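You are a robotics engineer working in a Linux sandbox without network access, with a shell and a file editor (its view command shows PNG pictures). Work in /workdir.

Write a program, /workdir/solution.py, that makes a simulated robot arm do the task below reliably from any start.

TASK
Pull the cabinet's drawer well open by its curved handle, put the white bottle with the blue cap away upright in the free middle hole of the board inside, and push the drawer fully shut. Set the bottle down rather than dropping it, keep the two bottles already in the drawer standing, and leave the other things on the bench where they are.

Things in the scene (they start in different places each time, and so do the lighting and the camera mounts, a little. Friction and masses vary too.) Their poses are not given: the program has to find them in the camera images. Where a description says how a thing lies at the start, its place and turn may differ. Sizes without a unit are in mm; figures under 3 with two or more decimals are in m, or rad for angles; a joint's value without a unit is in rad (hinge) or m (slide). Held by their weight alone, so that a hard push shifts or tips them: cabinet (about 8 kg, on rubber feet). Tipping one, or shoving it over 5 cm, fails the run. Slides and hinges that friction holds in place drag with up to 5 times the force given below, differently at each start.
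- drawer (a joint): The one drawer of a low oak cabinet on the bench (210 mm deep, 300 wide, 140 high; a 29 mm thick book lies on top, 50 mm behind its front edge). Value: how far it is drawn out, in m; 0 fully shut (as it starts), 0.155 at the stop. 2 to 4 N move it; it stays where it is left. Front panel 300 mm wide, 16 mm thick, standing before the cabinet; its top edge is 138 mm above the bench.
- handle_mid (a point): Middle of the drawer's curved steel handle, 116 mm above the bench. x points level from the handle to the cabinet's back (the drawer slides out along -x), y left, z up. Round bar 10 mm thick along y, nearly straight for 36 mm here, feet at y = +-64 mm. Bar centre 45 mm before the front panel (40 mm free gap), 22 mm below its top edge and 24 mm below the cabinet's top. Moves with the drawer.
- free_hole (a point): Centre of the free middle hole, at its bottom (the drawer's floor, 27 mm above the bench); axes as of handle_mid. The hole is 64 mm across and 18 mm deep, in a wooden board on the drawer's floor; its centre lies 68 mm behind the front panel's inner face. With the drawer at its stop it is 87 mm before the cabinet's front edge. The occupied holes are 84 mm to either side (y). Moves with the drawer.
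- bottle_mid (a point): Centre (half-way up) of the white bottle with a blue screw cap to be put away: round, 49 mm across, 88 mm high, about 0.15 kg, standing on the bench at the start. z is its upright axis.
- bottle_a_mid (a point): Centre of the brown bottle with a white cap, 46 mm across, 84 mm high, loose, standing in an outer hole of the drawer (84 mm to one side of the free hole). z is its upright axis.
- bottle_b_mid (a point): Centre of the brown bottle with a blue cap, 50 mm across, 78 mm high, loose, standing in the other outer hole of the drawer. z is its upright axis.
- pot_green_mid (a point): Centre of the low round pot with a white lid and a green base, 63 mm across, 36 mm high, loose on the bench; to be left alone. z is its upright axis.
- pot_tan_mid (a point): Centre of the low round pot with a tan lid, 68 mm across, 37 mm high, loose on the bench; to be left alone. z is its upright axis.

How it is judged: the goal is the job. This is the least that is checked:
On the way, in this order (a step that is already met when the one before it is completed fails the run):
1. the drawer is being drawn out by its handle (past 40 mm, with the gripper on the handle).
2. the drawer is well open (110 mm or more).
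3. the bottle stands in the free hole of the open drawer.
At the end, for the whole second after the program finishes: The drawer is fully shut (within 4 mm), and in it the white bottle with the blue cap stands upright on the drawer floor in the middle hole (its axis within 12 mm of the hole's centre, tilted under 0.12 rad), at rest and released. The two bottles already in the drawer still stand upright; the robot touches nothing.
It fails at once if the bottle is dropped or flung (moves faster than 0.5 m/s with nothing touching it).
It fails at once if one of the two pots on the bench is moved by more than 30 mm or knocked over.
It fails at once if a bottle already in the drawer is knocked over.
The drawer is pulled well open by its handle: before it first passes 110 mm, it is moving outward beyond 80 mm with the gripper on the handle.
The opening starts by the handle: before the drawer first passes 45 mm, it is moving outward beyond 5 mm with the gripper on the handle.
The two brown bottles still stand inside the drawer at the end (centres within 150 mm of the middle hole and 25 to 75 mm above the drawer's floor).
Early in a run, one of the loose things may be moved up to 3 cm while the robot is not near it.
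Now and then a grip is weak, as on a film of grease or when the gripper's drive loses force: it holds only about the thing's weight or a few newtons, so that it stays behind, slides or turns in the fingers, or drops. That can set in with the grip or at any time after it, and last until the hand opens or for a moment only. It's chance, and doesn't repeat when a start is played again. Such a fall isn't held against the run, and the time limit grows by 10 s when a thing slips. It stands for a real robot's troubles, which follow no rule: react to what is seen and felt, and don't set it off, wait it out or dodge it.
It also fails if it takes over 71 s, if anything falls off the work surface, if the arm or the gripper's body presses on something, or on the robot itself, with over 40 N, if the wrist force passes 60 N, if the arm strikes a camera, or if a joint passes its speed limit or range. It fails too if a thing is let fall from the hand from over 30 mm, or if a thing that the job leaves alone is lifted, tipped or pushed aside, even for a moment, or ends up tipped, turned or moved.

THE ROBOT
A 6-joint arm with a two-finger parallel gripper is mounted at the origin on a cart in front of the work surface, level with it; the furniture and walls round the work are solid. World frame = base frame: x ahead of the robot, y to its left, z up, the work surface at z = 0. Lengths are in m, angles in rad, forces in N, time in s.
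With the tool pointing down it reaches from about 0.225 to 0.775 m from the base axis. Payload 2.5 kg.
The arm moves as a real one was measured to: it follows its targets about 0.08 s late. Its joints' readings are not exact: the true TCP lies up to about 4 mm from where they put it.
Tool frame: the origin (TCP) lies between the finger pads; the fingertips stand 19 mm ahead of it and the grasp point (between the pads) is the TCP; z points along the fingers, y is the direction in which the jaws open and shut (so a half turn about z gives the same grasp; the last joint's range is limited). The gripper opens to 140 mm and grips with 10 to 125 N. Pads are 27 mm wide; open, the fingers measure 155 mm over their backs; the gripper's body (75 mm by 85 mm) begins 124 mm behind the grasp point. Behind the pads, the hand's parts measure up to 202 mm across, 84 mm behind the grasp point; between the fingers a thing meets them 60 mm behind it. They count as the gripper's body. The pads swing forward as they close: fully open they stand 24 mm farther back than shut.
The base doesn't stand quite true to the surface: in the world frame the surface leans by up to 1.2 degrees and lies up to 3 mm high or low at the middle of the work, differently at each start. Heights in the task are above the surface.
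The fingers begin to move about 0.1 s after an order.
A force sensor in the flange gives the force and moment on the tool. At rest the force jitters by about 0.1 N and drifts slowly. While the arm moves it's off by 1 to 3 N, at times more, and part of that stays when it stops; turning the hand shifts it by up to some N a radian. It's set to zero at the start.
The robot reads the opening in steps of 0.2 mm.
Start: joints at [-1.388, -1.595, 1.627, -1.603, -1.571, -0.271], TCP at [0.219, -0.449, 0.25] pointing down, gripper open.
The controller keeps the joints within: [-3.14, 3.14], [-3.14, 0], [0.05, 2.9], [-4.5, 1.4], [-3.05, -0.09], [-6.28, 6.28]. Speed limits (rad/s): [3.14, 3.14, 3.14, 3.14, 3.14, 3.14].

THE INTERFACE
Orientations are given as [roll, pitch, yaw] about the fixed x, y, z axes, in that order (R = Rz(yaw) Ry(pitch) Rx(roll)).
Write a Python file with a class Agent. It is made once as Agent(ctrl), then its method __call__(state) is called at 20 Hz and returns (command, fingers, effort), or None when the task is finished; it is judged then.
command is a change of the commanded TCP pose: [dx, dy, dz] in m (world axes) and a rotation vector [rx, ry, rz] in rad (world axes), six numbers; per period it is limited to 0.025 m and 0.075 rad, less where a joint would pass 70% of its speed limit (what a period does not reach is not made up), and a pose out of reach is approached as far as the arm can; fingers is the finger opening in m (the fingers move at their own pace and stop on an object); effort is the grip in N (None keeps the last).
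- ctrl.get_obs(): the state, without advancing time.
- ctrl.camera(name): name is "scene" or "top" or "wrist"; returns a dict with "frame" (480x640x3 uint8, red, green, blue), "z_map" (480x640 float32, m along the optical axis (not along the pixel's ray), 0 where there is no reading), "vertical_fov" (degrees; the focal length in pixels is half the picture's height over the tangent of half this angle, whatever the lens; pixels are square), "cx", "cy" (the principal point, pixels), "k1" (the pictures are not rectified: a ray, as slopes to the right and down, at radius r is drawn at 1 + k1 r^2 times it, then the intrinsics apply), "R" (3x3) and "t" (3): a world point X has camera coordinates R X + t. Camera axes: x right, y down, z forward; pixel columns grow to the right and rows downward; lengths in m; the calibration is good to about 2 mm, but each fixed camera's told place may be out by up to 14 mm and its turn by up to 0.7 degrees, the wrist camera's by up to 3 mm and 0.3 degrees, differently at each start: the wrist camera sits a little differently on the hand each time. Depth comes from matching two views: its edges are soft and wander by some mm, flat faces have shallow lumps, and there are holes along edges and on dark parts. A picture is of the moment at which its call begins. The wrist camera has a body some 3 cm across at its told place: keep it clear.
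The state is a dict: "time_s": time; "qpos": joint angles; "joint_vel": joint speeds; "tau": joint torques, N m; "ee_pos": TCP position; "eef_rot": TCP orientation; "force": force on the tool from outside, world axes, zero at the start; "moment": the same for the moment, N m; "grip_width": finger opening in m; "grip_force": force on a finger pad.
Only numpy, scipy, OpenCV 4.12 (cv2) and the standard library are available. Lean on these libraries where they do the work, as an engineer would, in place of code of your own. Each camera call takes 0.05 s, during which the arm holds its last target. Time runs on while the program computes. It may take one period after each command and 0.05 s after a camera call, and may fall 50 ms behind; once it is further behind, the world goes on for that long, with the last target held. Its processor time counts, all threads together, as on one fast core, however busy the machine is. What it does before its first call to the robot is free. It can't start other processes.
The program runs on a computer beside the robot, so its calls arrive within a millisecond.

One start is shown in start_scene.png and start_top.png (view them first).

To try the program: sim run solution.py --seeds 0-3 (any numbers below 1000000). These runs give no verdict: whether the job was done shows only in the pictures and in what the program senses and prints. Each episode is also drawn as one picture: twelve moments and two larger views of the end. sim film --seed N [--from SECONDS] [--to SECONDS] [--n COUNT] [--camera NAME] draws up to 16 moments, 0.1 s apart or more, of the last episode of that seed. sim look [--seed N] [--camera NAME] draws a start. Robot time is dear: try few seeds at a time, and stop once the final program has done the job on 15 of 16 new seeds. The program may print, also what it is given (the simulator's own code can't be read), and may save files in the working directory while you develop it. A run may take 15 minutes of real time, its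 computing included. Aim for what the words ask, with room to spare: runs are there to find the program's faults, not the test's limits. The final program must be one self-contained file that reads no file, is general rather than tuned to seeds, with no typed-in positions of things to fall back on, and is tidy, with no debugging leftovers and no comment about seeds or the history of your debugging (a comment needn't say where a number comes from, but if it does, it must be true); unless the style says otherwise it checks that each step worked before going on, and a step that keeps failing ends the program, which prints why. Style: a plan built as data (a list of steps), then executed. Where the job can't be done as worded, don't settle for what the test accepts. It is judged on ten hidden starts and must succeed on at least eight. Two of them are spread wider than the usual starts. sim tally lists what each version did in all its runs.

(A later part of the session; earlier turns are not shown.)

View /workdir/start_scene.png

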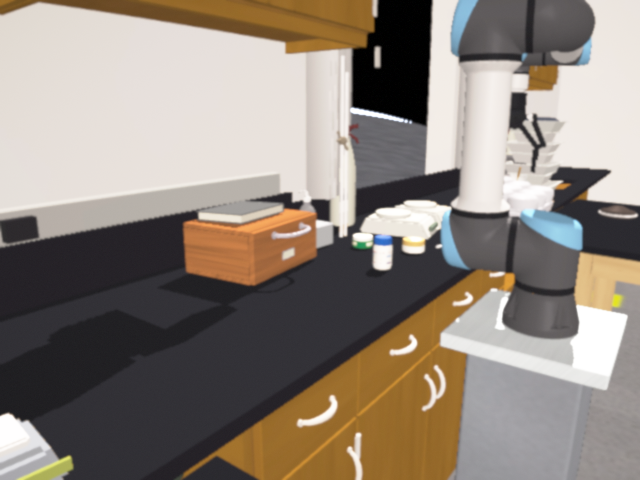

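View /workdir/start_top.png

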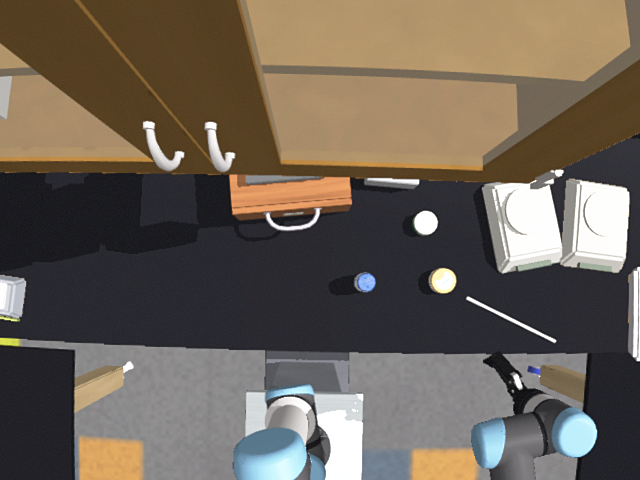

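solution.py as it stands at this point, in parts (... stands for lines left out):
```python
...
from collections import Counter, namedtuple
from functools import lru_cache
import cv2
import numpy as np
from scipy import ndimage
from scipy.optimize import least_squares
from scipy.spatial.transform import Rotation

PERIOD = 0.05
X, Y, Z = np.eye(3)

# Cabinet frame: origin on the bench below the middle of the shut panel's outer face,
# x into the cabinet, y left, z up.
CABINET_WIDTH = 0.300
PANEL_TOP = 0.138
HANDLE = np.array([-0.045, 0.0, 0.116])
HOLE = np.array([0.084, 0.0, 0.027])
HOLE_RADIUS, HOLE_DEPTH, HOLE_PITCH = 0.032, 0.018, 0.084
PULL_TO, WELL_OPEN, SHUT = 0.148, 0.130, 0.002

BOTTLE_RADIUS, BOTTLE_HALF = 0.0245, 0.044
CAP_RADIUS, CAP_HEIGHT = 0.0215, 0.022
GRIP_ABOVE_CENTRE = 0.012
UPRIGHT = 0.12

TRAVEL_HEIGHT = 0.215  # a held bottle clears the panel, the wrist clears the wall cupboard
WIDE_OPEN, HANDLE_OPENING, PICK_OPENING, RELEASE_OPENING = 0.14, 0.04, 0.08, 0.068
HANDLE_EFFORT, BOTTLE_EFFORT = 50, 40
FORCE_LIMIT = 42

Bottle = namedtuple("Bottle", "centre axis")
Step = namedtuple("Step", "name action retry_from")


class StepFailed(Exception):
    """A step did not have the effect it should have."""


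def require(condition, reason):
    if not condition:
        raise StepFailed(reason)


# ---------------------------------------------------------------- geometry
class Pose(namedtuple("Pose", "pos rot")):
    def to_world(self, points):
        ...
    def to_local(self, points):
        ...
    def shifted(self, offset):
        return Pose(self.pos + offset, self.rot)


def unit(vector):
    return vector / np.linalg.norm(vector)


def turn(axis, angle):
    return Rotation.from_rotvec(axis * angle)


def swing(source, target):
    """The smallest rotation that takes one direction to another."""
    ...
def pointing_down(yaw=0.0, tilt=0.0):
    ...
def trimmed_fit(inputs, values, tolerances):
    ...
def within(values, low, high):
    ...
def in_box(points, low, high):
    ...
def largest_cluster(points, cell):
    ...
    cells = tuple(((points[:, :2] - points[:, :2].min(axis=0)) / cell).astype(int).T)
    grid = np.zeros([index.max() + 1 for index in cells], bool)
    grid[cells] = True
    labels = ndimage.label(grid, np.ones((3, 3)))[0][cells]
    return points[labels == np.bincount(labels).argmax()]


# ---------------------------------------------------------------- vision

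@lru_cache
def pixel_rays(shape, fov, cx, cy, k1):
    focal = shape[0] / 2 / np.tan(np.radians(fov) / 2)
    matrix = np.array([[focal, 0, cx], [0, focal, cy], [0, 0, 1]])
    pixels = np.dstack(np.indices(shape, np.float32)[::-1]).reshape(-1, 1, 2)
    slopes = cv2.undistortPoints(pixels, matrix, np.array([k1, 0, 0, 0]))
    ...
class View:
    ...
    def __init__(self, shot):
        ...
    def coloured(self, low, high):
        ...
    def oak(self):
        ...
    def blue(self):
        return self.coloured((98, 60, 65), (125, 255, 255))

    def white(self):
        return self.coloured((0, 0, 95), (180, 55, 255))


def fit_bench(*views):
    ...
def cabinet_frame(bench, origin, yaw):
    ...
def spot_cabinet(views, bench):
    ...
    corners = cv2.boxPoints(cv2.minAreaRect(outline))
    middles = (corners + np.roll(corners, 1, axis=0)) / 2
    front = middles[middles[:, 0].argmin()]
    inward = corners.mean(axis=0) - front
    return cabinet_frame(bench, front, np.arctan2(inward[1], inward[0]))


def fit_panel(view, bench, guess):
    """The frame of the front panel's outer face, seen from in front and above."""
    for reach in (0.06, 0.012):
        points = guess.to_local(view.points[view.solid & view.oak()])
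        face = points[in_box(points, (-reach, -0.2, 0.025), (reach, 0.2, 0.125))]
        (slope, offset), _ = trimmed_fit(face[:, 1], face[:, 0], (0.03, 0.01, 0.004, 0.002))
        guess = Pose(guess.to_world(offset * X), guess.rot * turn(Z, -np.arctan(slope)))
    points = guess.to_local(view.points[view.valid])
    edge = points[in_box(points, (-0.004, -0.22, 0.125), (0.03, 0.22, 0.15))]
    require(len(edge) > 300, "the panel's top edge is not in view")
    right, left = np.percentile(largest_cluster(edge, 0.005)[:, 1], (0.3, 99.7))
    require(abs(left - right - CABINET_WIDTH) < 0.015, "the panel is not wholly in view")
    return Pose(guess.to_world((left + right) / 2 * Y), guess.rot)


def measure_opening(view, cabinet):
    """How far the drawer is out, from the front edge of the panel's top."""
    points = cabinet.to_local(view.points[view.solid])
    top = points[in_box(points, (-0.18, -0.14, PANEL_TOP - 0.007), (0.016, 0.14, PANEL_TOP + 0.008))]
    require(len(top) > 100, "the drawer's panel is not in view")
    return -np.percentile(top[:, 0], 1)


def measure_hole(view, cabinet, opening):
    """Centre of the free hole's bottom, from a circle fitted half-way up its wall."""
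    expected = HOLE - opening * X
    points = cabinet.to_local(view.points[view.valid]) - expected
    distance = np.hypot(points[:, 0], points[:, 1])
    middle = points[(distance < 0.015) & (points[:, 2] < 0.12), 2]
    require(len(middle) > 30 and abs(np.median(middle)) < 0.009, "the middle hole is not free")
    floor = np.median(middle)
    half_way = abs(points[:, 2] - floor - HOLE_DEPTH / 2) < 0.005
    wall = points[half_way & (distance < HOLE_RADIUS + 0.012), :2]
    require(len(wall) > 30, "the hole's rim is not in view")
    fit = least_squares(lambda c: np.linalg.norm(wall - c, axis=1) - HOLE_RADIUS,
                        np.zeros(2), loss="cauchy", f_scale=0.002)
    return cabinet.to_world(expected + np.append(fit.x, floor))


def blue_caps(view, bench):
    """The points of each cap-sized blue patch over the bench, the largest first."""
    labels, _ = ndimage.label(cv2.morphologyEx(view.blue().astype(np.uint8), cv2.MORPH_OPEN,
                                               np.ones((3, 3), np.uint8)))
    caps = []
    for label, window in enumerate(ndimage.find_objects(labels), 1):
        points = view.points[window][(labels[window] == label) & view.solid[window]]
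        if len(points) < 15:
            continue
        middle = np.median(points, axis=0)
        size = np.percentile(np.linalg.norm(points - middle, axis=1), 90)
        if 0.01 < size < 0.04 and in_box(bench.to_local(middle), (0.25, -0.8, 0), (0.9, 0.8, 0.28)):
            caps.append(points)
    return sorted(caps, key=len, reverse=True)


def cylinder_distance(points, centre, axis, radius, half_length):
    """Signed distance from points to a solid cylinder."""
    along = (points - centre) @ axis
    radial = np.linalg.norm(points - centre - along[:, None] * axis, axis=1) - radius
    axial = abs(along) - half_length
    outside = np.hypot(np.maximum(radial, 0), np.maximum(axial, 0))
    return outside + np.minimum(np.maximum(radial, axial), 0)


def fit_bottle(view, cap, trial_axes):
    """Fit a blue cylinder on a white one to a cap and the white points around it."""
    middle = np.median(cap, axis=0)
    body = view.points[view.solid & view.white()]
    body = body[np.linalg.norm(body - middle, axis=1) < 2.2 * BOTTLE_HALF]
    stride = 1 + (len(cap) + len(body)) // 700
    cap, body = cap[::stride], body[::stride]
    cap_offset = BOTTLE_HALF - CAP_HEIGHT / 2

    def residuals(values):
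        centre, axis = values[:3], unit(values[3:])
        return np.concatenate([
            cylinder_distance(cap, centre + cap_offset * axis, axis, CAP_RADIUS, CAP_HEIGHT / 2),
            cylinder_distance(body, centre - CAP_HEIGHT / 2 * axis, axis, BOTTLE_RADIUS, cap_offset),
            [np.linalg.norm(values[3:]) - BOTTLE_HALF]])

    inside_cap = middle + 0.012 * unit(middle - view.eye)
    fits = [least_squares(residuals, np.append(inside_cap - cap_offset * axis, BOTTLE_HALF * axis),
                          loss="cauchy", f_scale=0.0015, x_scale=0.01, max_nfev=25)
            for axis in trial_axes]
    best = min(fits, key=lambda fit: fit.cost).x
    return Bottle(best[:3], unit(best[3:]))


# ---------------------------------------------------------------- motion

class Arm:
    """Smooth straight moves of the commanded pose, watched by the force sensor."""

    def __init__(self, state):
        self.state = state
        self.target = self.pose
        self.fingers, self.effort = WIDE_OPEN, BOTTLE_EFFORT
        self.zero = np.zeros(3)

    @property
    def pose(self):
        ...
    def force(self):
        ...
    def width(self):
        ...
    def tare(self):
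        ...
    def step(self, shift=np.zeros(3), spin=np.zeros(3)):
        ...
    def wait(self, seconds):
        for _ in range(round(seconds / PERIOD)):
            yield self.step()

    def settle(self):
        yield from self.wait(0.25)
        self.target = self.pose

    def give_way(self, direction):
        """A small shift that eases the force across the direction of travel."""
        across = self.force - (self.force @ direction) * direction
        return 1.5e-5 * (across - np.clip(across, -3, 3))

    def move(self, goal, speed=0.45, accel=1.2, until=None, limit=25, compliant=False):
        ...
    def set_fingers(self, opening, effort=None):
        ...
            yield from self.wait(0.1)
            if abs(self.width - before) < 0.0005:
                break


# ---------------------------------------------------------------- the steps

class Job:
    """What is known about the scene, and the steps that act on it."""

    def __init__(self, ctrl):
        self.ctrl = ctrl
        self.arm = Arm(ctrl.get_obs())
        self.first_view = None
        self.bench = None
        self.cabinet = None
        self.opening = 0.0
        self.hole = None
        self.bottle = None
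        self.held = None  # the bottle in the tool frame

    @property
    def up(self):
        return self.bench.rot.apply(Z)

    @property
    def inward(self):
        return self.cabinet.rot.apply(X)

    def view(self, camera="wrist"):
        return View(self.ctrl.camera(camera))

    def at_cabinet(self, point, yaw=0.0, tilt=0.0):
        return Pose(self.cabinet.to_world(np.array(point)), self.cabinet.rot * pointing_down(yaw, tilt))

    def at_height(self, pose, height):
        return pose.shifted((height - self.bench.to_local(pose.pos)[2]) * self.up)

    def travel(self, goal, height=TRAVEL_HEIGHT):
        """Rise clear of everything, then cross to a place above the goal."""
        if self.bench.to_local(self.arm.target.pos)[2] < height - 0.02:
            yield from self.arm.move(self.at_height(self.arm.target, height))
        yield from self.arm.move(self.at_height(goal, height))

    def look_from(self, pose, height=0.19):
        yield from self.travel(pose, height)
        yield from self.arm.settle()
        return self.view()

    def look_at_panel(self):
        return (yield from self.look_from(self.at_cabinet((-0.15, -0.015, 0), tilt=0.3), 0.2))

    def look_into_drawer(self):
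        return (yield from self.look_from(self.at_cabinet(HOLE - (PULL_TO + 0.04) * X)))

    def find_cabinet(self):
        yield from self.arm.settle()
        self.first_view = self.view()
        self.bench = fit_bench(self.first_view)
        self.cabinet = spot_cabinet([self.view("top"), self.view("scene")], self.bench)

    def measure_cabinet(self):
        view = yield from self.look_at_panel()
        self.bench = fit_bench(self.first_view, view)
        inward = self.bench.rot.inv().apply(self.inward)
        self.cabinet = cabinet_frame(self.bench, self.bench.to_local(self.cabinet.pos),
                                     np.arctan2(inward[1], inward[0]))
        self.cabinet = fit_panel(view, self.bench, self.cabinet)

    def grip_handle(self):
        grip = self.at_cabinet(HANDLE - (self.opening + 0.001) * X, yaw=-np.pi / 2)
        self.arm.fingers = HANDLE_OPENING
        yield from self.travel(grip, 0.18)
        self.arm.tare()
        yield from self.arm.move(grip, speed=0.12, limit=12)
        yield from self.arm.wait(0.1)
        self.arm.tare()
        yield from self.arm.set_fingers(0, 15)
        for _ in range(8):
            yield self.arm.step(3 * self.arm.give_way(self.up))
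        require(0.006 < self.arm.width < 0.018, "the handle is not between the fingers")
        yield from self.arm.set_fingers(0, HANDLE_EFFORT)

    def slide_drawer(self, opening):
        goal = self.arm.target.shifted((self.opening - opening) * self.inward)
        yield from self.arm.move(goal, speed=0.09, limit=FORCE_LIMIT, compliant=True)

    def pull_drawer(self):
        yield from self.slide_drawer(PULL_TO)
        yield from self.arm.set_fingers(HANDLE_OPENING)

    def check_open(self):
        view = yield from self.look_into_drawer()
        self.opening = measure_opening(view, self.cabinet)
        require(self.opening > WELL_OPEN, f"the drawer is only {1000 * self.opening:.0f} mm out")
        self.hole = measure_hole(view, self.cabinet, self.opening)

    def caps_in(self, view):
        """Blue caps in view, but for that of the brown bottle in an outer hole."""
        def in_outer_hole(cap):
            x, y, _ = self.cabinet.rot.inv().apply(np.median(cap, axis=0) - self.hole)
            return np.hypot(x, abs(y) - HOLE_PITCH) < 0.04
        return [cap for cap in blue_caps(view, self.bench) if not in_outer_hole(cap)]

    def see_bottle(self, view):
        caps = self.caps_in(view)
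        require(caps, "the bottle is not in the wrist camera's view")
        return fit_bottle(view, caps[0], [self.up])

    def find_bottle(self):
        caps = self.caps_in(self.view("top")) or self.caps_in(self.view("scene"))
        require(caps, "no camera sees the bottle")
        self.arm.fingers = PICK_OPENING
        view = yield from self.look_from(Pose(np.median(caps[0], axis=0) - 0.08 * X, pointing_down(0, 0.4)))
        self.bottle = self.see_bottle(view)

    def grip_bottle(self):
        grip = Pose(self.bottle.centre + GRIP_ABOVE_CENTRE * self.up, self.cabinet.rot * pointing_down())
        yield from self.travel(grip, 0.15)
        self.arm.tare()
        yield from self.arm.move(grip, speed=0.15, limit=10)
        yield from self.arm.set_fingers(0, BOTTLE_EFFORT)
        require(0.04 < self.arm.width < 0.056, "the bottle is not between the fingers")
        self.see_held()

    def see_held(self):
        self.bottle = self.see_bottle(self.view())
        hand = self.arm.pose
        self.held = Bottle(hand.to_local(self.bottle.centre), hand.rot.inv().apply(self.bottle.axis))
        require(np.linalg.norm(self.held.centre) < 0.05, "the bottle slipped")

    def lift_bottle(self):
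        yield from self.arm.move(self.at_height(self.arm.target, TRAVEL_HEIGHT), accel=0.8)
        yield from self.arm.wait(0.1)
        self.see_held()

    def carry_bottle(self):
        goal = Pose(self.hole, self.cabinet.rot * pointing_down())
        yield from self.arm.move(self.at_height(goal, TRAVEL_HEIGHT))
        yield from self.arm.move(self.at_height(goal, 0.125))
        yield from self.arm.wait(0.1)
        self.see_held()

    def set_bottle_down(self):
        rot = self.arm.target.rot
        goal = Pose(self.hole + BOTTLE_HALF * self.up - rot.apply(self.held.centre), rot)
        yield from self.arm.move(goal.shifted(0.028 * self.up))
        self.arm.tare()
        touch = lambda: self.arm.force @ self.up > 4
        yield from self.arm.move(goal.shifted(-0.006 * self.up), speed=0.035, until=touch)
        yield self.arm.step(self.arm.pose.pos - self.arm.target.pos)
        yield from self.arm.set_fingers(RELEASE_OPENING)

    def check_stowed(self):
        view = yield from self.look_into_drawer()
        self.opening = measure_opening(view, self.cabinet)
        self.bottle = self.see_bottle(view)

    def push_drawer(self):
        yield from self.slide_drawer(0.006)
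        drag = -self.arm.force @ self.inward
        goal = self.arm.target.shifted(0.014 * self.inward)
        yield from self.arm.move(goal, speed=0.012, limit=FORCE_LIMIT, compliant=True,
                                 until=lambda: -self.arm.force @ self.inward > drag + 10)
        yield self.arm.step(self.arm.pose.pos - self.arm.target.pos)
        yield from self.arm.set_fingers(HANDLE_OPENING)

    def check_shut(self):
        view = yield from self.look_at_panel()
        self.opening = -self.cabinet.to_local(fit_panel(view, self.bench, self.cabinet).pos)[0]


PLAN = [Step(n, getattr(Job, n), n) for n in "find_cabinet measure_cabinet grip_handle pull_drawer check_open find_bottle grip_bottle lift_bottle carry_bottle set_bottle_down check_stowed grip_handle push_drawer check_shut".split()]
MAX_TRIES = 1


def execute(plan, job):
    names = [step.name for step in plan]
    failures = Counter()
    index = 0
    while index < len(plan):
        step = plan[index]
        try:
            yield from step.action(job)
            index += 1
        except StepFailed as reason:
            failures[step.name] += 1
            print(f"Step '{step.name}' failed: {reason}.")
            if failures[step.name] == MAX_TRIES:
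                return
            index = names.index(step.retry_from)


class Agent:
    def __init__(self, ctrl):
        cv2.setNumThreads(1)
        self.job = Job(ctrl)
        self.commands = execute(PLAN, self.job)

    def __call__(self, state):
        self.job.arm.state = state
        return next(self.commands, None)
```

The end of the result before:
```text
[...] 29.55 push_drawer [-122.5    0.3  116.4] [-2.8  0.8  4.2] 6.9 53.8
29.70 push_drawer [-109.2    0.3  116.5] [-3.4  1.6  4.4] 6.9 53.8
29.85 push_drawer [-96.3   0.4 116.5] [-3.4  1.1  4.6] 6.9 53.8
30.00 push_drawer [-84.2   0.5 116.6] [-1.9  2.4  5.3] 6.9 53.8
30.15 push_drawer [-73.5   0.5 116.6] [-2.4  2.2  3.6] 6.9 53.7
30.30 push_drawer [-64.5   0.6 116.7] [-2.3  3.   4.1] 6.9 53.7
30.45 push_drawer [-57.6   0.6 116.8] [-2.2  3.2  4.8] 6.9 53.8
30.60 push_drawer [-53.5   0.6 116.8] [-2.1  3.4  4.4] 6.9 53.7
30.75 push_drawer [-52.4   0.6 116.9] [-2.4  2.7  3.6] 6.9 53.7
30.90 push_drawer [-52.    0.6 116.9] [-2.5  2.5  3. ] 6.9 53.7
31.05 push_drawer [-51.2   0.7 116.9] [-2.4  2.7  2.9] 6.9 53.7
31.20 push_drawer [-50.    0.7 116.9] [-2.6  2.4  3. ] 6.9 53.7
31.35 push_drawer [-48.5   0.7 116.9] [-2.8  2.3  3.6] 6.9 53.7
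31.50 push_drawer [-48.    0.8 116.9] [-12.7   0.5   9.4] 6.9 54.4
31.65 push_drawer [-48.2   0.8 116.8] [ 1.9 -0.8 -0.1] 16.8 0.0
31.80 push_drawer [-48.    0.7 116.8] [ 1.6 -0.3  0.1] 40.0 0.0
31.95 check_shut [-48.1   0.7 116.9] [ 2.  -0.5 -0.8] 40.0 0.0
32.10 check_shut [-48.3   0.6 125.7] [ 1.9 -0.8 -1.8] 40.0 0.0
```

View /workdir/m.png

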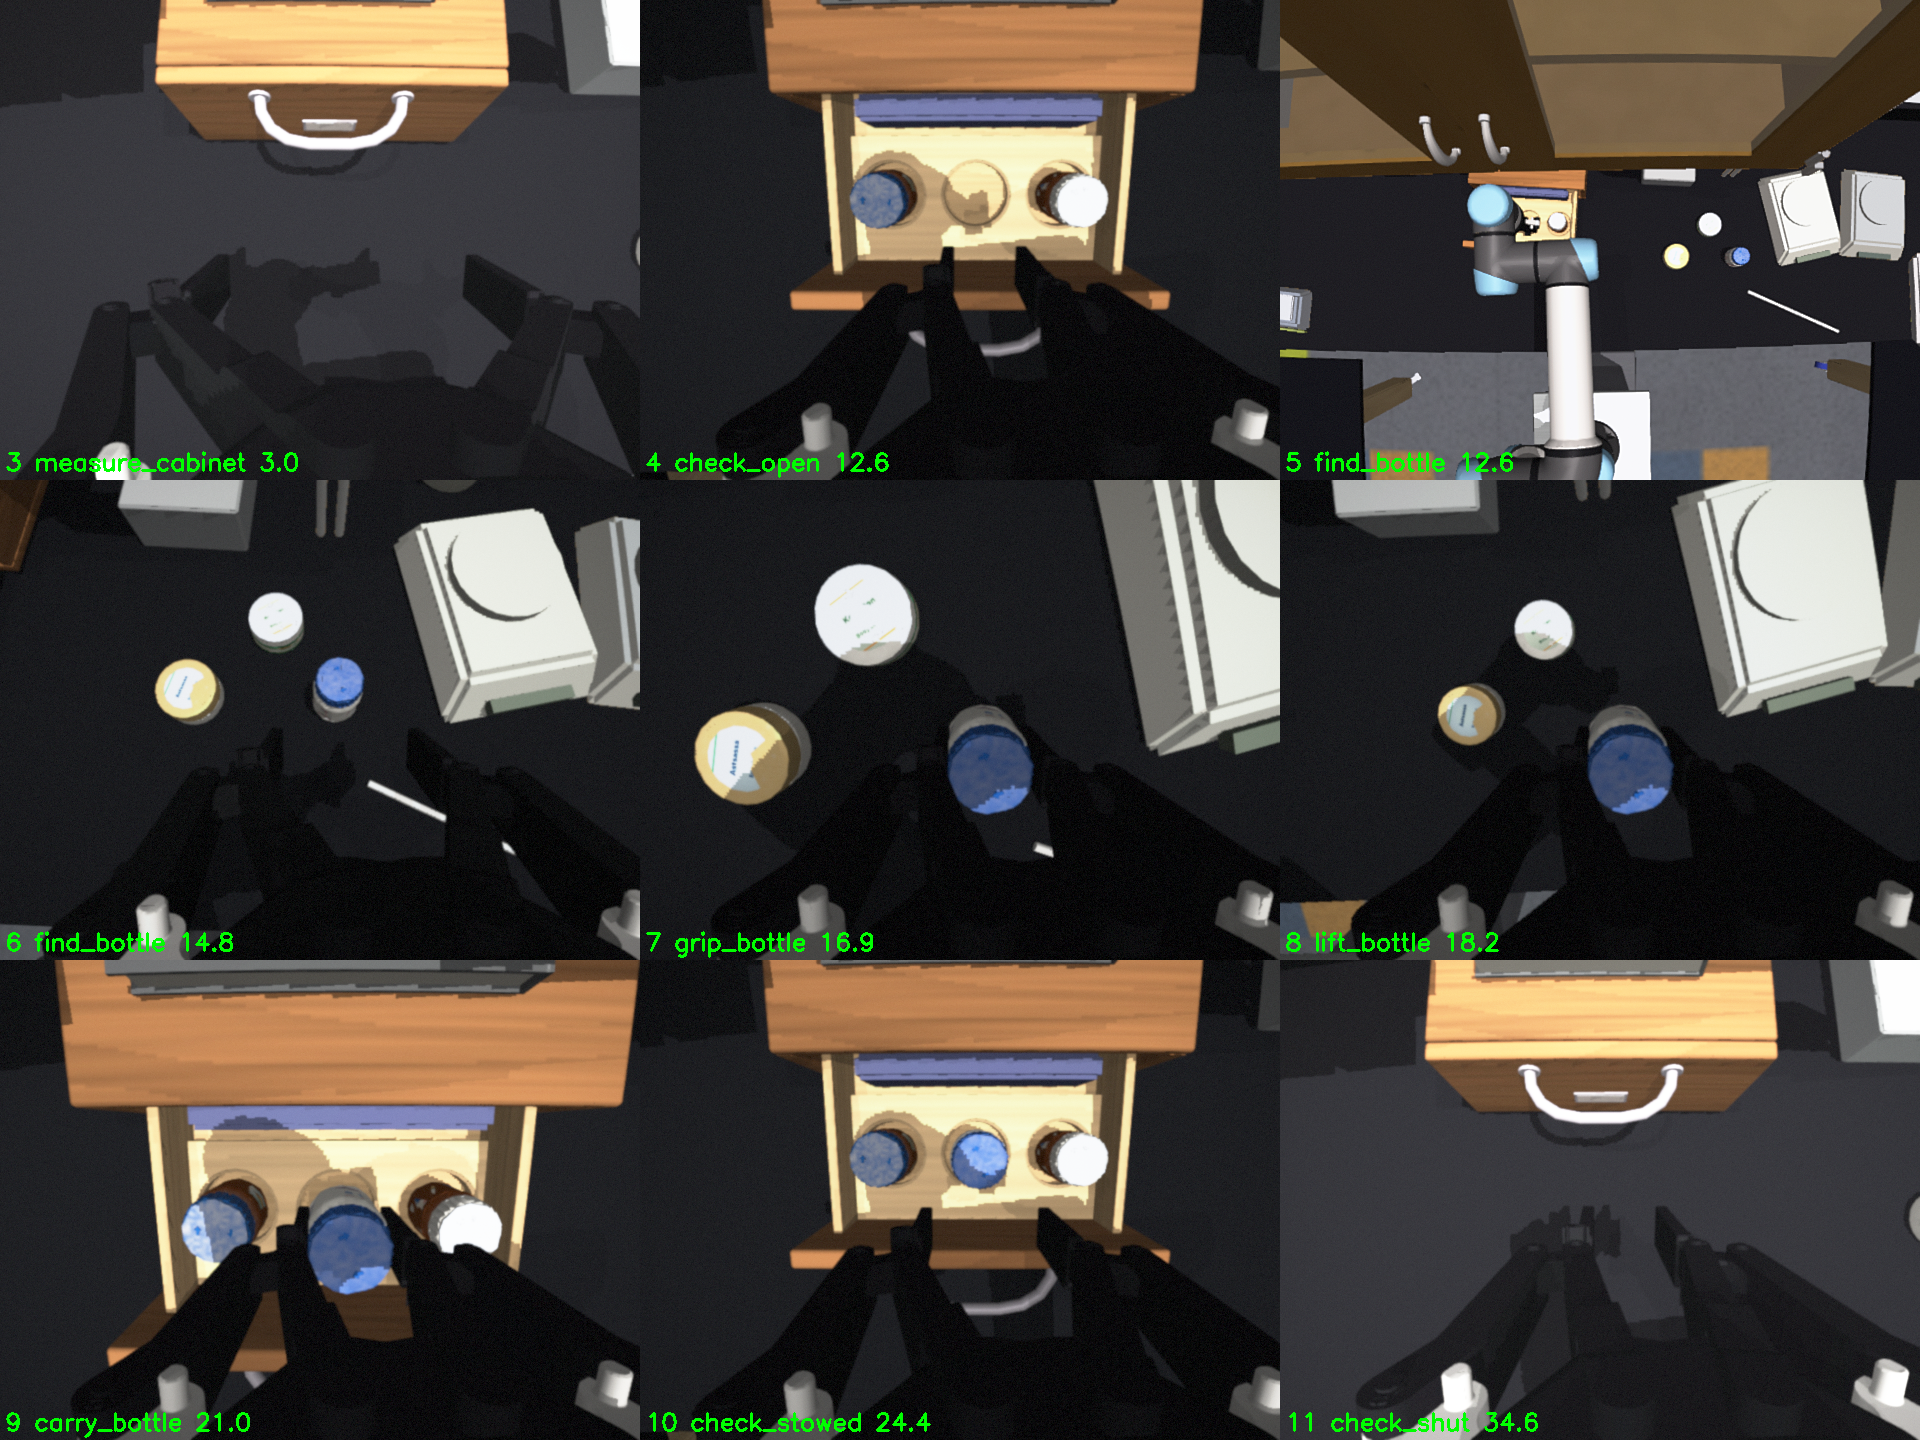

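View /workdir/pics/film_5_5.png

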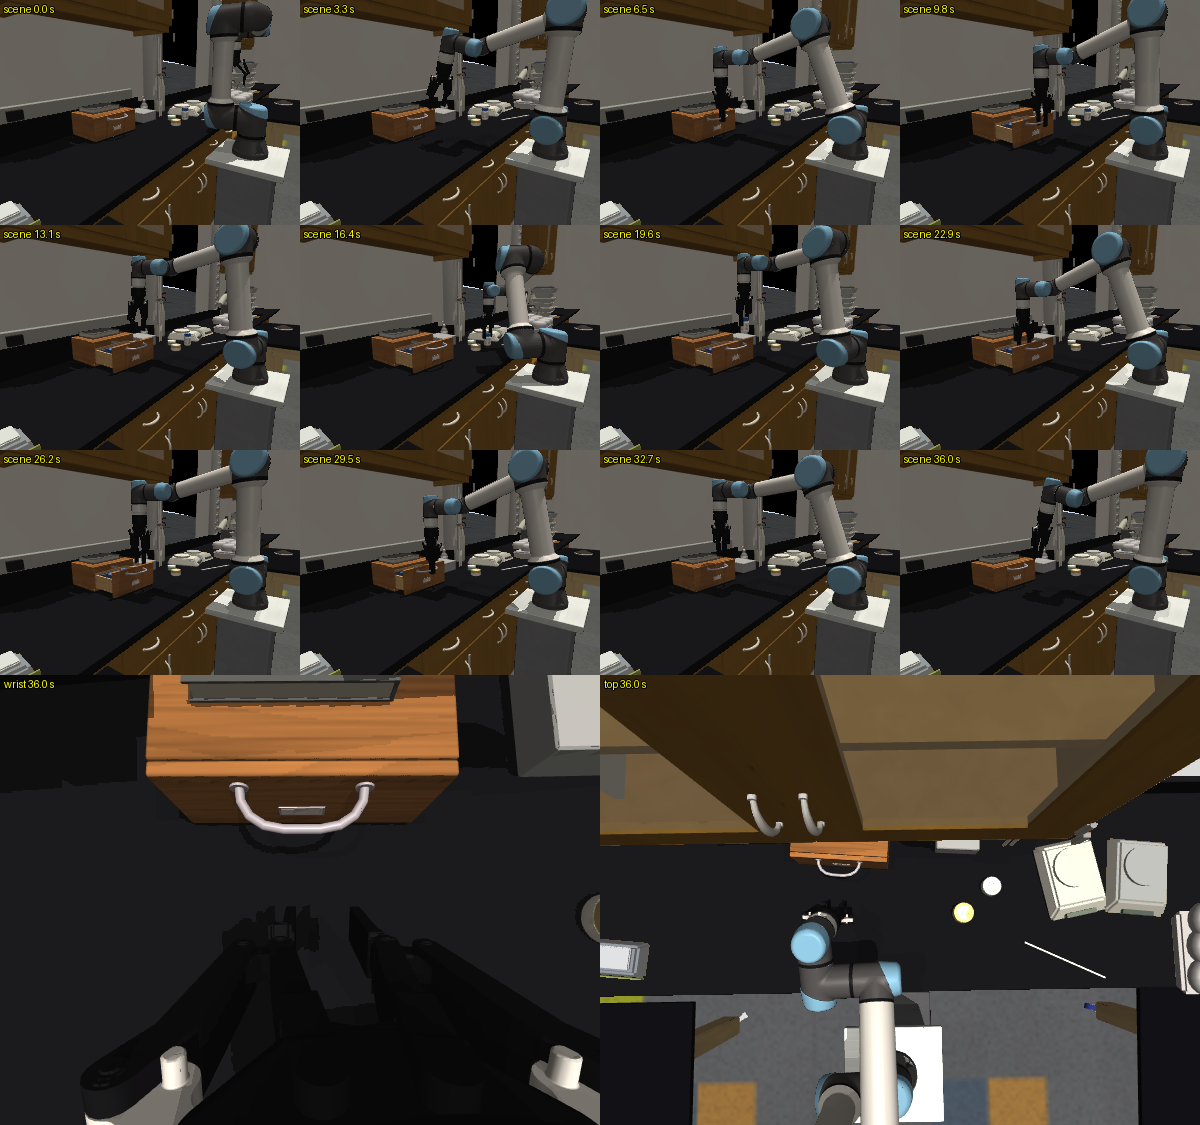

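```bash
cd /workdir; cat > ed.py <<'E'
s=open('solution.py').read()
def rep(a,b):
    global s
    assert s.count(a)==1,(s.count(a),a); s=s.replace(a,b)
def between(a,b,new):
    global s
    i=s.index(a); j=s.index(b,i) if b else len(s); s=s[:i]+new+s[j:]
def save(): open('solution.py','w').write(s)
E
cat > e1.py <<'E'
from ed import *
between('GRIP_ABOVE_CENTRE =','class StepFailed','''UPRIGHT = 0.12
MAX_LEAN_IN_DRAWER, MAX_LEAN_ON_BENCH = 0.4, 1.15  # of the hand, with the bottle upright

TRAVEL_HEIGHT = 0.215  # a held bottle clears the panel, the wrist clears the wall cupboard
WIDE_OPEN, HANDLE_OPENING, PICK_OPENING, NARROW_OPENING = 0.14, 0.04, 0.08, 0.066
HANDLE_EFFORT, BOTTLE_EFFORT = 45, 45
DRAWER_FORCE_LIMIT = 40
WRIST = np.array([0.0, 0.0, -0.325])  # in the tool frame
WRIST_REACH = (0.28, 0.81)

Bottle = namedtuple("Bottle", "centre axis")
Step = namedtuple("Step", "name action recovery retry_from")


''')
rep('''# ---------------------------------------------------------------- vision
''','''def thinned(points, cell=0.005):
    """One point per occupied cell."""
    keys = np.round(points / cell).astype(np.int64) @ (1, 1 << 16, 1 << 32)
    return points[np.unique(keys, return_index=True)[1]]


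def cylinder_distance(points, centre, axis, radius, half_length):
    """Signed distance from points to a solid cylinder."""
    along = (points - centre) @ axis
    radial = np.linalg.norm(points - centre - along[:, None] * axis, axis=1) - radius
    axial = abs(along) - half_length
    outside = np.hypot(np.maximum(radial, 0), np.maximum(axial, 0))
    return outside + np.minimum(np.maximum(radial, axial), 0)


def clearance(hand, opening, obstacles):
    """Distance from the hand to the obstacles, a few stray points aside."""
    boxes = [((0, 0, -0.015), (0.014, opening / 2 + 0.008, 0.034)),  # pads
             ((0, 0, -0.095), (0.020, opening / 2 + 0.038, 0.046)),  # finger links
             ((0, 0, -0.195), (0.045, 0.065, 0.075)),  # body
             ((0.067, -0.017, -0.205), (0.02, 0.02, 0.02)),  # camera
             (WRIST, (0.1, 0.1, 0.06))]
    points = hand.to_local(obstacles)
    gaps = [np.linalg.norm(np.maximum(abs(points - centre) - half, 0), axis=1)
            for centre, half in boxes]
    return np.partition(np.min(gaps, axis=0), 4)[4]


def choose_hand(options, obstacles):
    """The first reachable (pose, opening) with ample room, or else the one with most room."""
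    best, most_room = None, 0.0
    for hand, opening in options:
        if within(np.hypot(*hand.to_world(WRIST)[:2]), *WRIST_REACH):
            room = clearance(hand, opening, obstacles)
            if room > most_room:
                best, most_room = (hand, opening), room
            if room > 0.018:
                break
    require(best, "the hand has no room within reach")
    return best


# ---------------------------------------------------------------- vision
''')
rep("(98, 60, 65), (125, 255, 255)","(98, 60, 55), (117, 255, 255)")
rep("(0, 0, 95), (180, 55, 255)","(0, 0, 80), (180, 55, 255)")
rep("def fit_panel(view, bench, guess)","def fit_panel(view, guess)")
rep('''view.points[view.solid & view.oak()])
        face = points[in_box(points, (-reach, -0.2, 0.025), (reach, 0.2, 0.125))]''','''view.points[view.valid])
        face = points[in_box(points, (-reach, -0.14, 0.025), (reach, 0.14, 0.125))]
        face = face[abs(face[:, 1]) > 0.04]''')
rep('''    return -np.percentile(top[:, 0], 1)''','''    front = np.percentile(top[:, 0], 1)
    return PANEL_THICKNESS / 2 - np.median(top[top[:, 0] < front + PANEL_THICKNESS, 0])''')
rep("from the front edge of the panel's top","from where the panel's top lies")
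rep("PANEL_TOP = 0.138","PANEL_TOP, PANEL_THICKNESS = 0.138, 0.016")
between('def blue_caps','# ---------------------------------------------------------------- motion','''def blue_caps(view, bench):
    """The points of each cap-sized blue patch over the bench."""
    labels, _ = ndimage.label(view.blue() & view.solid)
    caps = []
    for label, window in enumerate(ndimage.find_objects(labels), 1):
        points = view.points[window][labels[window] == label]
        if len(points) < 20:
            continue
        size = np.percentile(np.linalg.norm(points - middle_of(points), axis=1), 90)
        place = bench.to_local(middle_of(points))
        if 0.011 < size < 0.04 and in_box(place, (0.25, -0.8, 0.012), (0.9, 0.8, 0.28)):
            caps.append(points)
    return caps


def fit_bottle(view, cap, trial_axes):
    """Fit a blue cylinder on a white one to a cap and the white points around it."""
    middle = middle_of(cap)
    white = view.points[view.solid & view.white()]
    white = white[np.linalg.norm(white - middle, axis=1) < 2.2 * BOTTLE_HALF]
    stride = 1 + len(cap) // 250
    cap, white = cap[::stride], white[::stride]
    body_half = BOTTLE_HALF - CAP_HEIGHT / 2

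    def residuals(ends, body):
        cap_centre, axis = ends[:3], unit(ends[:3] - ends[3:])
        body_centre = cap_centre - BOTTLE_HALF * axis
        return np.concatenate([
            cylinder_distance(cap, cap_centre, axis, CAP_RADIUS, CAP_HEIGHT / 2),
            cylinder_distance(body, body_centre, axis, BOTTLE_RADIUS, body_half),
            [np.linalg.norm(ends[:3] - ends[3:]) - BOTTLE_HALF]])

    def refine(axis):
        cap_centre = middle + CAP_HEIGHT / 2 * unit(middle - view.eye)
        ends = np.append(cap_centre, cap_centre - BOTTLE_HALF * axis)
        for gate in (0.012, 0.004):
            body = white[abs(residuals(ends, white)[len(cap):-1]) < gate]
            ends = least_squares(residuals, ends, args=(body,), loss="arctan", f_scale=gate / 2,
                                 bounds=(ends - 0.025, ends + 0.025), max_nfev=15).x
        return ends

    best = min(map(refine, trial_axes),
               key=lambda ends: np.minimum(abs(residuals(ends, white)), 0.003).sum())
    require(np.median(abs(residuals(best, white)[:len(cap)])) < 0.002, "the blue thing is no cap")
    axis = unit(best[:3] - best[3:])
    return Bottle(best[:3] - body_half * axis, axis)


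def bottle_near(view, caps, place, radius, trial_axes):
    """The bottle whose cap is nearest to a place."""
    distances = [np.linalg.norm(middle_of(cap) - place) for cap in caps]
    require(caps and min(distances) < radius, "the bottle is not where it should be")
    return fit_bottle(view, caps[np.argmin(distances)], trial_axes)


''')
rep('''def turn(axis''','''def middle_of(points):
    return np.median(points, axis=0)


def angle_between(first, second):
    return np.arccos(np.clip(first @ second, -1, 1))


def turn(axis''')
rep('''    def give_way(self''','''    def halt(self):
        """Bring the target back to where the lagging arm is."""
        yield self.step(self.pose.pos - self.target.pos)

    def give_way(self''')
between('class Job:',None,'''class Job:
    """What is known about the scene, and the steps that act on it."""

    def __init__(self, ctrl):
        self.ctrl = ctrl
        self.arm = Arm(ctrl.get_obs())
        self.first_view = None
        self.bench = None
        self.cabinet = None
        self.opening = 0.0
        self.hole = None
        self.bottle = None
        self.held = None  # the bottle in the tool frame, while it is gripped
        self.free_spot = None  # where the bottle first stood on the bench
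        self.obstacles = {}  # world points, by what was looked at

    @property
    def up(self):
        return self.bench.rot.apply(Z)

    @property
    def inward(self):
        return self.cabinet.rot.apply(X)

    @property
    def lean(self):
        """The tilt of the hand at which the held bottle is upright."""
        return np.arctan2(self.held.axis[0], -self.held.axis[2])

    # Moving and looking

    def view(self, camera="wrist"):
        return View(self.ctrl.camera(camera))

    def at_cabinet(self, point, yaw=0.0, tilt=0.0):
        return Pose(self.cabinet.to_world(point), self.cabinet.rot * pointing_down(yaw, tilt))

    def at_height(self, pose, height):
        return pose.shifted((height - self.bench.to_local(pose.pos)[2]) * self.up)

    def travel(self, goal, height):
        """Rise clear of everything, then cross to a place above the goal."""
        self.arm.tare()
        if self.bench.to_local(self.arm.target.pos)[2] < height - 0.02:
            yield from self.arm.move(self.at_height(self.arm.target, height))
        goal = self.at_height(goal, height)
        for _ in range(2):
            yield from self.arm.move(goal)
            yield from self.arm.settle()
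            if np.linalg.norm(self.arm.pose.pos - goal.pos) < 0.004:
                return
        raise StepFailed("the arm cannot reach the place")

    def look_from(self, pose):
        yield from self.travel(pose, 0.2)
        return self.view()

    def look_at_panel(self):
        return (yield from self.look_from(self.at_cabinet(-0.16 * X - 0.015 * Y, tilt=0.3)))

    def look_into_drawer(self):
        view = yield from self.look_from(self.at_cabinet(HOLE - (PULL_TO + 0.05) * X))
        opening = measure_opening(view, self.cabinet)
        if self.hole is not None:
            self.hole = self.hole + (self.opening - opening) * self.inward
        self.opening = opening
        return view

    def note_obstacles(self, name, view):
        """Remember what stands on the bench in a wrist view, but for the hand and the bottle."""
        points = view.points[view.solid][::3]
        keep = self.bench.to_local(points)[:, 2] > 0.01
        keep &= self.arm.pose.to_local(points)[:, 2] > 0.03
        if self.bottle:
            keep &= cylinder_distance(points, *self.bottle, BOTTLE_RADIUS, BOTTLE_HALF) > 0.01
        self.obstacles[name] = thinned(points[keep])

    def choose_hand(self, options):
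        return choose_hand(options, np.vstack(list(self.obstacles.values())))

    # The cabinet and its drawer

    def find_cabinet(self):
        yield from self.arm.settle()
        self.first_view = self.view()
        self.bench = fit_bench(self.first_view)
        top, scene = self.view("top"), self.view("scene")
        self.cabinet = spot_cabinet([top, scene], self.bench)
        points = fit_bench(scene).to_local(scene.points[scene.solid])
        tall = points[in_box(points, (0.4, -0.9, 0.15), (1.0, 0.7, 0.5))]
        self.obstacles["tall things"] = self.bench.to_world(thinned(tall, 0.015))

    def measure_cabinet(self):
        view = yield from self.look_at_panel()
        self.bench = fit_bench(self.first_view, view)
        x, y, _ = self.bench.rot.inv().apply(self.inward)
        guess = cabinet_frame(self.bench, self.bench.to_local(self.cabinet.pos), np.arctan2(y, x))
        self.cabinet = fit_panel(view, guess)

    def handle_lost(self):
        return not within(self.arm.width, 0.004, 0.02)

    def grip_handle(self):
        grip = self.at_cabinet(HANDLE - (self.opening + 0.001) * X, yaw=-np.pi / 2)
        self.arm.fingers = HANDLE_OPENING
        yield from self.travel(grip, 0.18)
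        self.arm.tare()
        yield from self.arm.move(grip, speed=0.12, limit=12)
        yield from self.arm.wait(0.1)
        self.arm.tare()
        self.arm.effort = 15
        for self.arm.fingers in np.linspace(0.024, 0, 14):
            yield self.arm.step(3 * self.arm.give_way(self.up))
        yield from self.arm.set_fingers(0, HANDLE_EFFORT)
        require(not self.handle_lost(), "the handle is not between the fingers")

    def slide_drawer(self, opening):
        goal = self.arm.target.shifted((self.opening - opening) * self.inward)
        yield from self.arm.move(goal, speed=0.09, accel=0.2, until=self.handle_lost,
                                 limit=DRAWER_FORCE_LIMIT, compliant=True)
        require(not self.handle_lost(), "the handle slipped")

    def pull_drawer(self):
        yield from self.slide_drawer(PULL_TO)
        yield from self.arm.wait(0.1)
        yield from self.arm.set_fingers(HANDLE_OPENING)

    def check_open(self):
        view = yield from self.look_into_drawer()
        require(self.opening > WELL_OPEN, f"the drawer is only {1000 * self.opening:.0f} mm out")
        self.hole = measure_hole(view, self.cabinet, self.opening)
        self.note_obstacles("drawer", view)

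    def push_drawer(self):
        """Slide the drawer nearly shut, then creep on until its stop is felt."""
        def push():
            return -self.arm.force @ self.inward

        drag = MAX_DRAG
        if self.opening > 0.015:
            yield from self.slide_drawer(0.008)
            drag = push()
        yield from self.arm.move(self.arm.target.shifted(0.02 * self.inward), speed=0.012,
                                 until=lambda: push() > drag + 9 or self.handle_lost(),
                                 limit=DRAWER_FORCE_LIMIT, compliant=True)
        yield from self.arm.halt()
        yield from self.arm.set_fingers(HANDLE_OPENING)

    def check_shut(self):
        view = yield from self.look_at_panel()
        self.opening = -self.cabinet.to_local(fit_panel(view, self.cabinet).pos)[0]
        require(self.opening < SHUT, f"the drawer is still {1000 * self.opening:.0f} mm out")

    def leave_handle(self):
        yield from self.arm.set_fingers(HANDLE_OPENING)
        yield from self.look_into_drawer()

    # The bottle

    def loose_caps(self, view):
        """Blue caps in view, but for the brown bottle's; those far from the drawer first."""
        def from_outer_holes(cap):
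            x, y, _ = self.cabinet.rot.inv().apply(middle_of(cap) - self.hole)
            return np.hypot(x, abs(y) - HOLE_PITCH)

        caps = [cap for cap in blue_caps(view, self.bench) if from_outer_holes(cap) > 0.035]
        return sorted(caps, key=lambda cap: (from_outer_holes(cap) < 0.15, -len(cap)))

    def spot_bottle(self):
        """Roughly where the cap is, from the first camera that sees it."""
        for camera in ("top", "wrist", "scene"):
            for cap in self.loose_caps(self.view(camera)):
                return middle_of(cap)
        raise StepFailed("no camera sees the bottle")

    def find_bottle(self):
        self.arm.fingers = WIDE_OPEN
        cap = self.spot_bottle()
        bearing = np.arctan2(cap[1], cap[0])
        stand_off = min(0.1, np.hypot(*cap[:2]) - WRIST_REACH[0])
        vantage = Pose(cap - turn(Z, bearing).apply(stand_off * X), pointing_down(bearing, 0.1))
        view = yield from self.look_from(vantage)
        lying = [turn(Z, yaw).apply(X) for yaw in np.arange(8) * np.pi / 4]
        leaning = [unit(axis + self.up) for axis in lying[::2]]
        self.bottle = bottle_near(view, self.loose_caps(view), cap, 0.15, [self.up, *lying, *leaning])
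        if self.free_spot is None:
            self.free_spot = self.bench.to_world(self.bench.to_local(self.bottle.centre) * (1, 1, 0))
            self.note_obstacles("free spot", view)
        else:
            self.note_obstacles("bottle", view)

    def clear_the_view(self):
        """Swing the arm about its base, to uncover what it hides from the cameras."""
        bearing = np.arctan2(self.arm.target.pos[1], self.arm.target.pos[0])
        bearing += -0.6 if bearing > -0.5 else 0.9
        yield from self.travel(Pose(turn(Z, bearing).apply(0.42 * X), pointing_down(bearing, 0.2)),
                               TRAVEL_HEIGHT)

    def grip_options(self):
        """From above for a standing bottle; for a fallen one, leaning toward its cap."""
        centre, axis = self.bottle
        slant = angle_between(axis, self.up)
        if slant < 2 * UPRIGHT:
            setback = 0.014
            angles = [(yaw, 0) for yaw in sorted(np.linspace(-1.5, 1.5, 13), key=abs)]
        else:
            setback = 0.007
            yaw = np.arctan2(-axis[1], -axis[0])
            sides = sorted([(yaw, 1), (yaw - np.copysign(np.pi, yaw), -1)], key=lambda s: abs(s[0]))
            angles = [(yaw, sign * min(tilt, slant))
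                      for tilt in (0.8, 0.65, 0.5, 0.25, 0) for yaw, sign in sides]
        for yaw, tilt in angles:
            rot = self.bench.rot * pointing_down(yaw, tilt)
            for opening in (PICK_OPENING, NARROW_OPENING):
                yield Pose(centre - rot.apply(setback * Z), rot), opening

    def bottle_lost(self):
        return not within(self.arm.width, 0.035, 0.056)

    def see_held(self):
        """Measure how the bottle sits in the fingers; returns how far it has shifted in them."""
        require(not self.bottle_lost(), "the bottle is not between the fingers")
        hand, view, before = self.arm.pose, self.view(), self.held
        axes = [(hand.rot * turn(Y, angle)).apply(before.axis) for angle in (0, -0.6, 0.6)]
        self.bottle = bottle_near(view, blue_caps(view, self.bench), hand.pos, 0.07, axes)
        self.held = Bottle(hand.to_local(self.bottle.centre), hand.rot.inv().apply(self.bottle.axis))
        return np.linalg.norm((self.held.centre - before.centre)[::2])

    def grip_bottle(self):
        grip, self.arm.fingers = self.choose_hand(self.grip_options())
        yield from self.travel(grip, 0.19)
        self.arm.tare()
        yield from self.arm.move(grip, speed=0.16, limit=10)
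        yield from self.arm.set_fingers(0, 15)
        yield from self.arm.set_fingers(0, BOTTLE_EFFORT)
        self.held = Bottle(grip.to_local(self.bottle.centre), grip.rot.inv().apply(self.bottle.axis))
        self.see_held()

    def lift_bottle(self):
        """Try the grip just off the ground, then lift all the way."""
        start = self.arm.target
        for goal in (start.shifted(0.015 * self.up), self.at_height(start, TRAVEL_HEIGHT)):
            yield from self.arm.move(goal, accel=0.8)
            yield from self.arm.wait(0.1)
            require(self.see_held() < 0.005, "the bottle slides in the fingers")
        require(abs(self.lean) < MAX_LEAN_IN_DRAWER, "the bottle is held too askew for the drawer")

    def placing_pose(self, ground, rot):
        """Where the hand, so turned, has the held bottle resting on a point."""
        slant = angle_between(rot.apply(self.held.axis), self.up)
        height = BOTTLE_HALF * abs(np.cos(slant)) + BOTTLE_RADIUS * np.sin(slant)
        return Pose(ground + height * self.up - rot.apply(self.held.centre), rot)

    def stowing_pose(self):
        require(abs(self.lean) < MAX_LEAN_IN_DRAWER, "the bottle has turned in the fingers")
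        return self.placing_pose(self.hole, self.cabinet.rot * pointing_down(0, self.lean))

    def touch_down(self, goal):
        """Lower the bottle, slowly for the last stretch, until it is felt to rest."""
        self.arm.tare()
        yield from self.arm.move(goal.shifted(0.026 * self.up), speed=0.2,
                                 until=self.bottle_lost, limit=10)
        require(not self.bottle_lost(), "the bottle slipped out")
        yield from self.arm.wait(0.1)
        self.arm.tare()
        yield from self.arm.move(goal.shifted(-0.007 * self.up), speed=0.035, compliant=True,
                                 until=lambda: self.arm.force @ self.up > 4 or self.bottle_lost())
        yield from self.arm.halt()
        yield from self.arm.wait(0.1)

    def carry_bottle(self):
        yield from self.travel(self.stowing_pose(), TRAVEL_HEIGHT)
        if self.see_held() > 0.005:
            yield from self.travel(self.stowing_pose(), TRAVEL_HEIGHT)

    def require_in_hole(self):
        x, y, z = self.cabinet.rot.inv().apply(self.bottle.centre - self.hole)
        require(np.hypot(x, y) < 0.012 and abs(z - BOTTLE_HALF) < 0.007,
                "the bottle is not down in the hole")

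    def set_bottle_down(self):
        yield from self.touch_down(self.stowing_pose())
        self.see_held()
        self.require_in_hole()
        yield from self.release_bottle()

    def release_bottle(self):
        yield from self.arm.set_fingers(max(NARROW_OPENING, self.arm.width))
        self.held = None

    def check_stowed(self):
        view = yield from self.look_into_drawer()
        top = self.hole + 2 * BOTTLE_HALF * self.up
        self.bottle = bottle_near(view, self.loose_caps(view), top, 0.04, [self.up])
        self.require_in_hole()
        require(angle_between(self.bottle.axis, self.up) < UPRIGHT, "the bottle leans in the hole")

    def bench_options(self):
        """Ways to put the bottle on its free spot: standing if the grip allows, else lying."""
        lean = self.lean
        tilt = lean if abs(lean) < MAX_LEAN_ON_BENCH else lean - np.copysign(np.pi / 2, lean)
        jaws = self.arm.target.rot.apply(Y)
        present = np.arctan2(jaws[0], -jaws[1])
        for yaw in sorted([present, *np.linspace(-2.4, 1.5, 14)], key=lambda a: abs(a - present)):
            rot = self.bench.rot * pointing_down(yaw, tilt)
            yield self.placing_pose(self.free_spot, rot), NARROW_OPENING

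    def leave_bottle(self):
        """Free the hand for a new grip, first resting the bottle on the bench if it is held."""
        yield from self.arm.settle()
        if self.held and not self.bottle_lost():
            self.see_held()
            if np.linalg.norm(self.bottle.centre - self.picked_at) > 0.004:
                goal, _ = self.choose_hand(self.bench_options())
                if np.linalg.norm(goal.pos - self.arm.target.pos) > 0.03 or abs(self.lean) > UPRIGHT:
                    yield from self.travel(goal, TRAVEL_HEIGHT)
                yield from self.touch_down(goal)
        yield from self.release_bottle()
        yield from self.travel(self.arm.target, 0.2)


# A failed step runs its recovery, and the plan goes on from the step named last in its row.
PLAN = [
    Step("find cabinet", Job.find_cabinet, None, "find cabinet"),
    Step("measure cabinet", Job.measure_cabinet, None, "find cabinet"),
    Step("grip handle to open", Job.grip_handle, Job.leave_handle, "grip handle to open"),
    Step("pull drawer", Job.pull_drawer, Job.leave_handle, "grip handle to open"),
    Step("check open", Job.check_open, None, "grip handle to open"),
    Step("find bottle", Job.find_bottle, Job.clear_the_view, "find bottle"),
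    Step("grip bottle", Job.grip_bottle, Job.leave_bottle, "find bottle"),
    Step("lift bottle", Job.lift_bottle, Job.leave_bottle, "find bottle"),
    Step("carry bottle", Job.carry_bottle, Job.leave_bottle, "find bottle"),
    Step("set bottle down", Job.set_bottle_down, Job.leave_bottle, "find bottle"),
    Step("check stowed", Job.check_stowed, None, "find bottle"),
    Step("grip handle to shut", Job.grip_handle, Job.leave_handle, "grip handle to shut"),
    Step("push drawer", Job.push_drawer, Job.leave_handle, "grip handle to shut"),
    Step("check shut", Job.check_shut, Job.leave_handle, "grip handle to shut"),
]
MAX_FAILURES = 5


def execute(plan, job):
    """Run the steps in order; a step that keeps failing, or whose recovery does, ends the job."""
    names = [step.name for step in plan]
    failures = Counter()
    index, recovering = 0, False
    while index < len(plan):
        step = plan[index]
        try:
            if recovering:
                if step.recovery:
                    yield from step.recovery(job)
                index, recovering = names.index(step.retry_from), False
            else:
                yield from step.action(job)
                index += 1
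        except StepFailed as reason:
            print(f"{'Recovery from' if recovering else 'Step'} '{step.name}' failed: {reason}.")
            recovering = True
            failures[step.name] += 1
            if failures[step.name] == MAX_FAILURES:
                print(f"Giving up: '{step.name}' keeps failing because {reason}.")
                return
    print("Done: the bottle is put away and the drawer is shut.")


class Agent:
    def __init__(self, ctrl):
        cv2.setNumThreads(1)
        self.job = Job(ctrl)
        self.commands = execute(PLAN, self.job)

    def __call__(self, state):
        self.job.arm.state = state
        return next(self.commands, None)
''')
rep("DRAWER_FORCE_LIMIT = 40","MAX_DRAG, DRAWER_FORCE_LIMIT = 20, 42")
rep('''        self.free_spot = None  #''','''        self.picked_at = None  # the bottle's centre when it was last gripped
        self.free_spot = None  #''')
rep('''        self.see_held()

    def lift''','''        self.picked_at = self.bottle.centre
        self.see_held()

    def lift''')
rep("self.picked_at) > 0.004","self.picked_at) > 0.007")
save()
E
python3 e1.py; cat > off.py <<'E'
from solution import *
import pickle,glob,time,sys
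np.set_printoptions(precision=4,suppress=True,linewidth=170)
for f in (['d/r_%s.pk'%a for a in sys.argv[1:]] or sorted(glob.glob('d/r_*.pk'))):
    d=pickle.load(open(f,'rb'));b=Pose(*d['bench']);cab=Pose(*d['cab']);print(f)
    for n,s,st,c in d['L']:
        s=s.replace('_',' ');v=View(c);t=time.time()
        if s in('measure cabinet','check shut'):
            p=fit_panel(v,cab);print(s,cab.to_local(p.pos),(cab.rot.inv()*p.rot).as_rotvec(),measure_opening(v,cab))
        if s in('check open','check stowed'):print(s,measure_opening(v,cab))
        if s!='find cabinet':
          for cap in blue_caps(v,b):
            ly=[turn(Z,y).apply(X) for y in np.arange(8)*np.pi/4]
            try: r=np.hstack(fit_bottle(v,cap,[Z,*ly,*[unit(a+Z) for a in ly[::2]]])) if n=='wrist' else ''
            except StepFailed as e:r=e
            print('  ',n,s,len(cap),middle_of(cap),r,'%.2f'%(time.time()-t));t=time.time()
E
python3 off.py
```

```text
d/r_010837.pk
measure cabinet [ 0.  0. -0.] [-0.  0.  0.] 0.002566222387185852
check open 0.14393485343583617
   top find bottle 54 [0.5697 0.1062 0.081 ]  0.00
   top find bottle 96 [0.561  0.1744 0.0784]  0.00
   top find bottle 20 [0.5556 0.1478 0.0729]  0.00
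   top find bottle 20 [0.5534 0.2225 0.0837]  0.00
   top find bottle 54 [0.5446 0.2554 0.081 ]  0.00
   top find bottle 89 [0.5049 0.0703 0.0978]  0.00
   top find bottle 235 [ 0.4817 -0.4647  0.0727]  0.00
   wrist find bottle 1626 [ 0.4834 -0.4812  0.0875] [ 0.4856 -0.4822  0.0438  0.0114 -0.0052  0.9999] 0.20
   wrist grip bottle 5708 [ 0.4917 -0.4794  0.0895] [ 0.487  -0.4808  0.0457  0.0334  0.0149  0.9993] 0.20
   wrist lift bottle 5662 [ 0.4946 -0.479   0.2486] [ 0.4901 -0.4798  0.2049  0.033   0.0014  0.9995] 0.18
   wrist carry bottle 646 [0.5111 0.0796 0.1014] [ 0.5073  0.061   0.128  -0.0406 -0.0117 -0.9991] 0.27
   wrist carry bottle 5597 [0.4982 0.1455 0.1568] [0.4936 0.1437 0.113  0.0318 0.0094 0.9994] 0.19
check stowed 0.14375195023931342
   wrist check stowed 2177 [0.4935 0.1415 0.115 ] [0.4921 0.1398 0.071  0.0208 0.0092 0.9997] 0.21
check shut [-0.0003  0.0001  0.    ] [ 0.     -0.      0.0002] 0.0029099639461193077
d/r_015550.pk
measure cabinet [-0. -0.  0.] [-0.      0.      0.0002] 0.0025980075615469438
check open 0.14345683288809438
   wrist check open 1417 [0.6244 0.2375 0.1075] [ 0.625   0.2406  0.1296 -0.0066  0.0127 -0.9999] 0.21
   top find bottle 178 [ 0.5076 -0.3973  0.0679]  0.00
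   wrist find bottle 1647 [ 0.5082 -0.4023  0.0796] [ 0.5117 -0.4031  0.0358 -0.003  -0.0169  0.9999] 0.19
   wrist grip bottle 5426 [ 0.5177 -0.404   0.0796] [ 0.514  -0.4042  0.0358  0.0212 -0.0075  0.9997] 0.18
   wrist lift bottle 5360 [ 0.5176 -0.4066  0.2378] [ 0.5137 -0.4064  0.194   0.0166 -0.0035  0.9999] 0.19
   wrist carry bottle 1169 [0.6862 0.0789 0.0888] the blue thing is no cap 0.22
   wrist carry bottle 1813 [0.6277 0.235  0.1073] [ 0.6248  0.2421  0.0637  0.0199 -0.024   0.9995] 0.19
   wrist carry bottle 5437 [0.6245 0.156  0.1572] [ 0.6205  0.1559  0.1133  0.0248 -0.0062  0.9997] 0.19
check stowed 0.14273950860496537
   wrist check stowed 1390 [0.6256 0.2369 0.1074] [ 0.6268  0.2405  0.1296 -0.0148  0.0191 -0.9997] 0.20
   wrist check stowed 2071 [0.6192 0.157  0.1161] [ 0.6184  0.1574  0.0722 -0.0017  0.0019  1.    ] 0.20
check shut [ 0.0001 -0.0003  0.    ] [-0.  0.  0.] 0.002568063245706128
```

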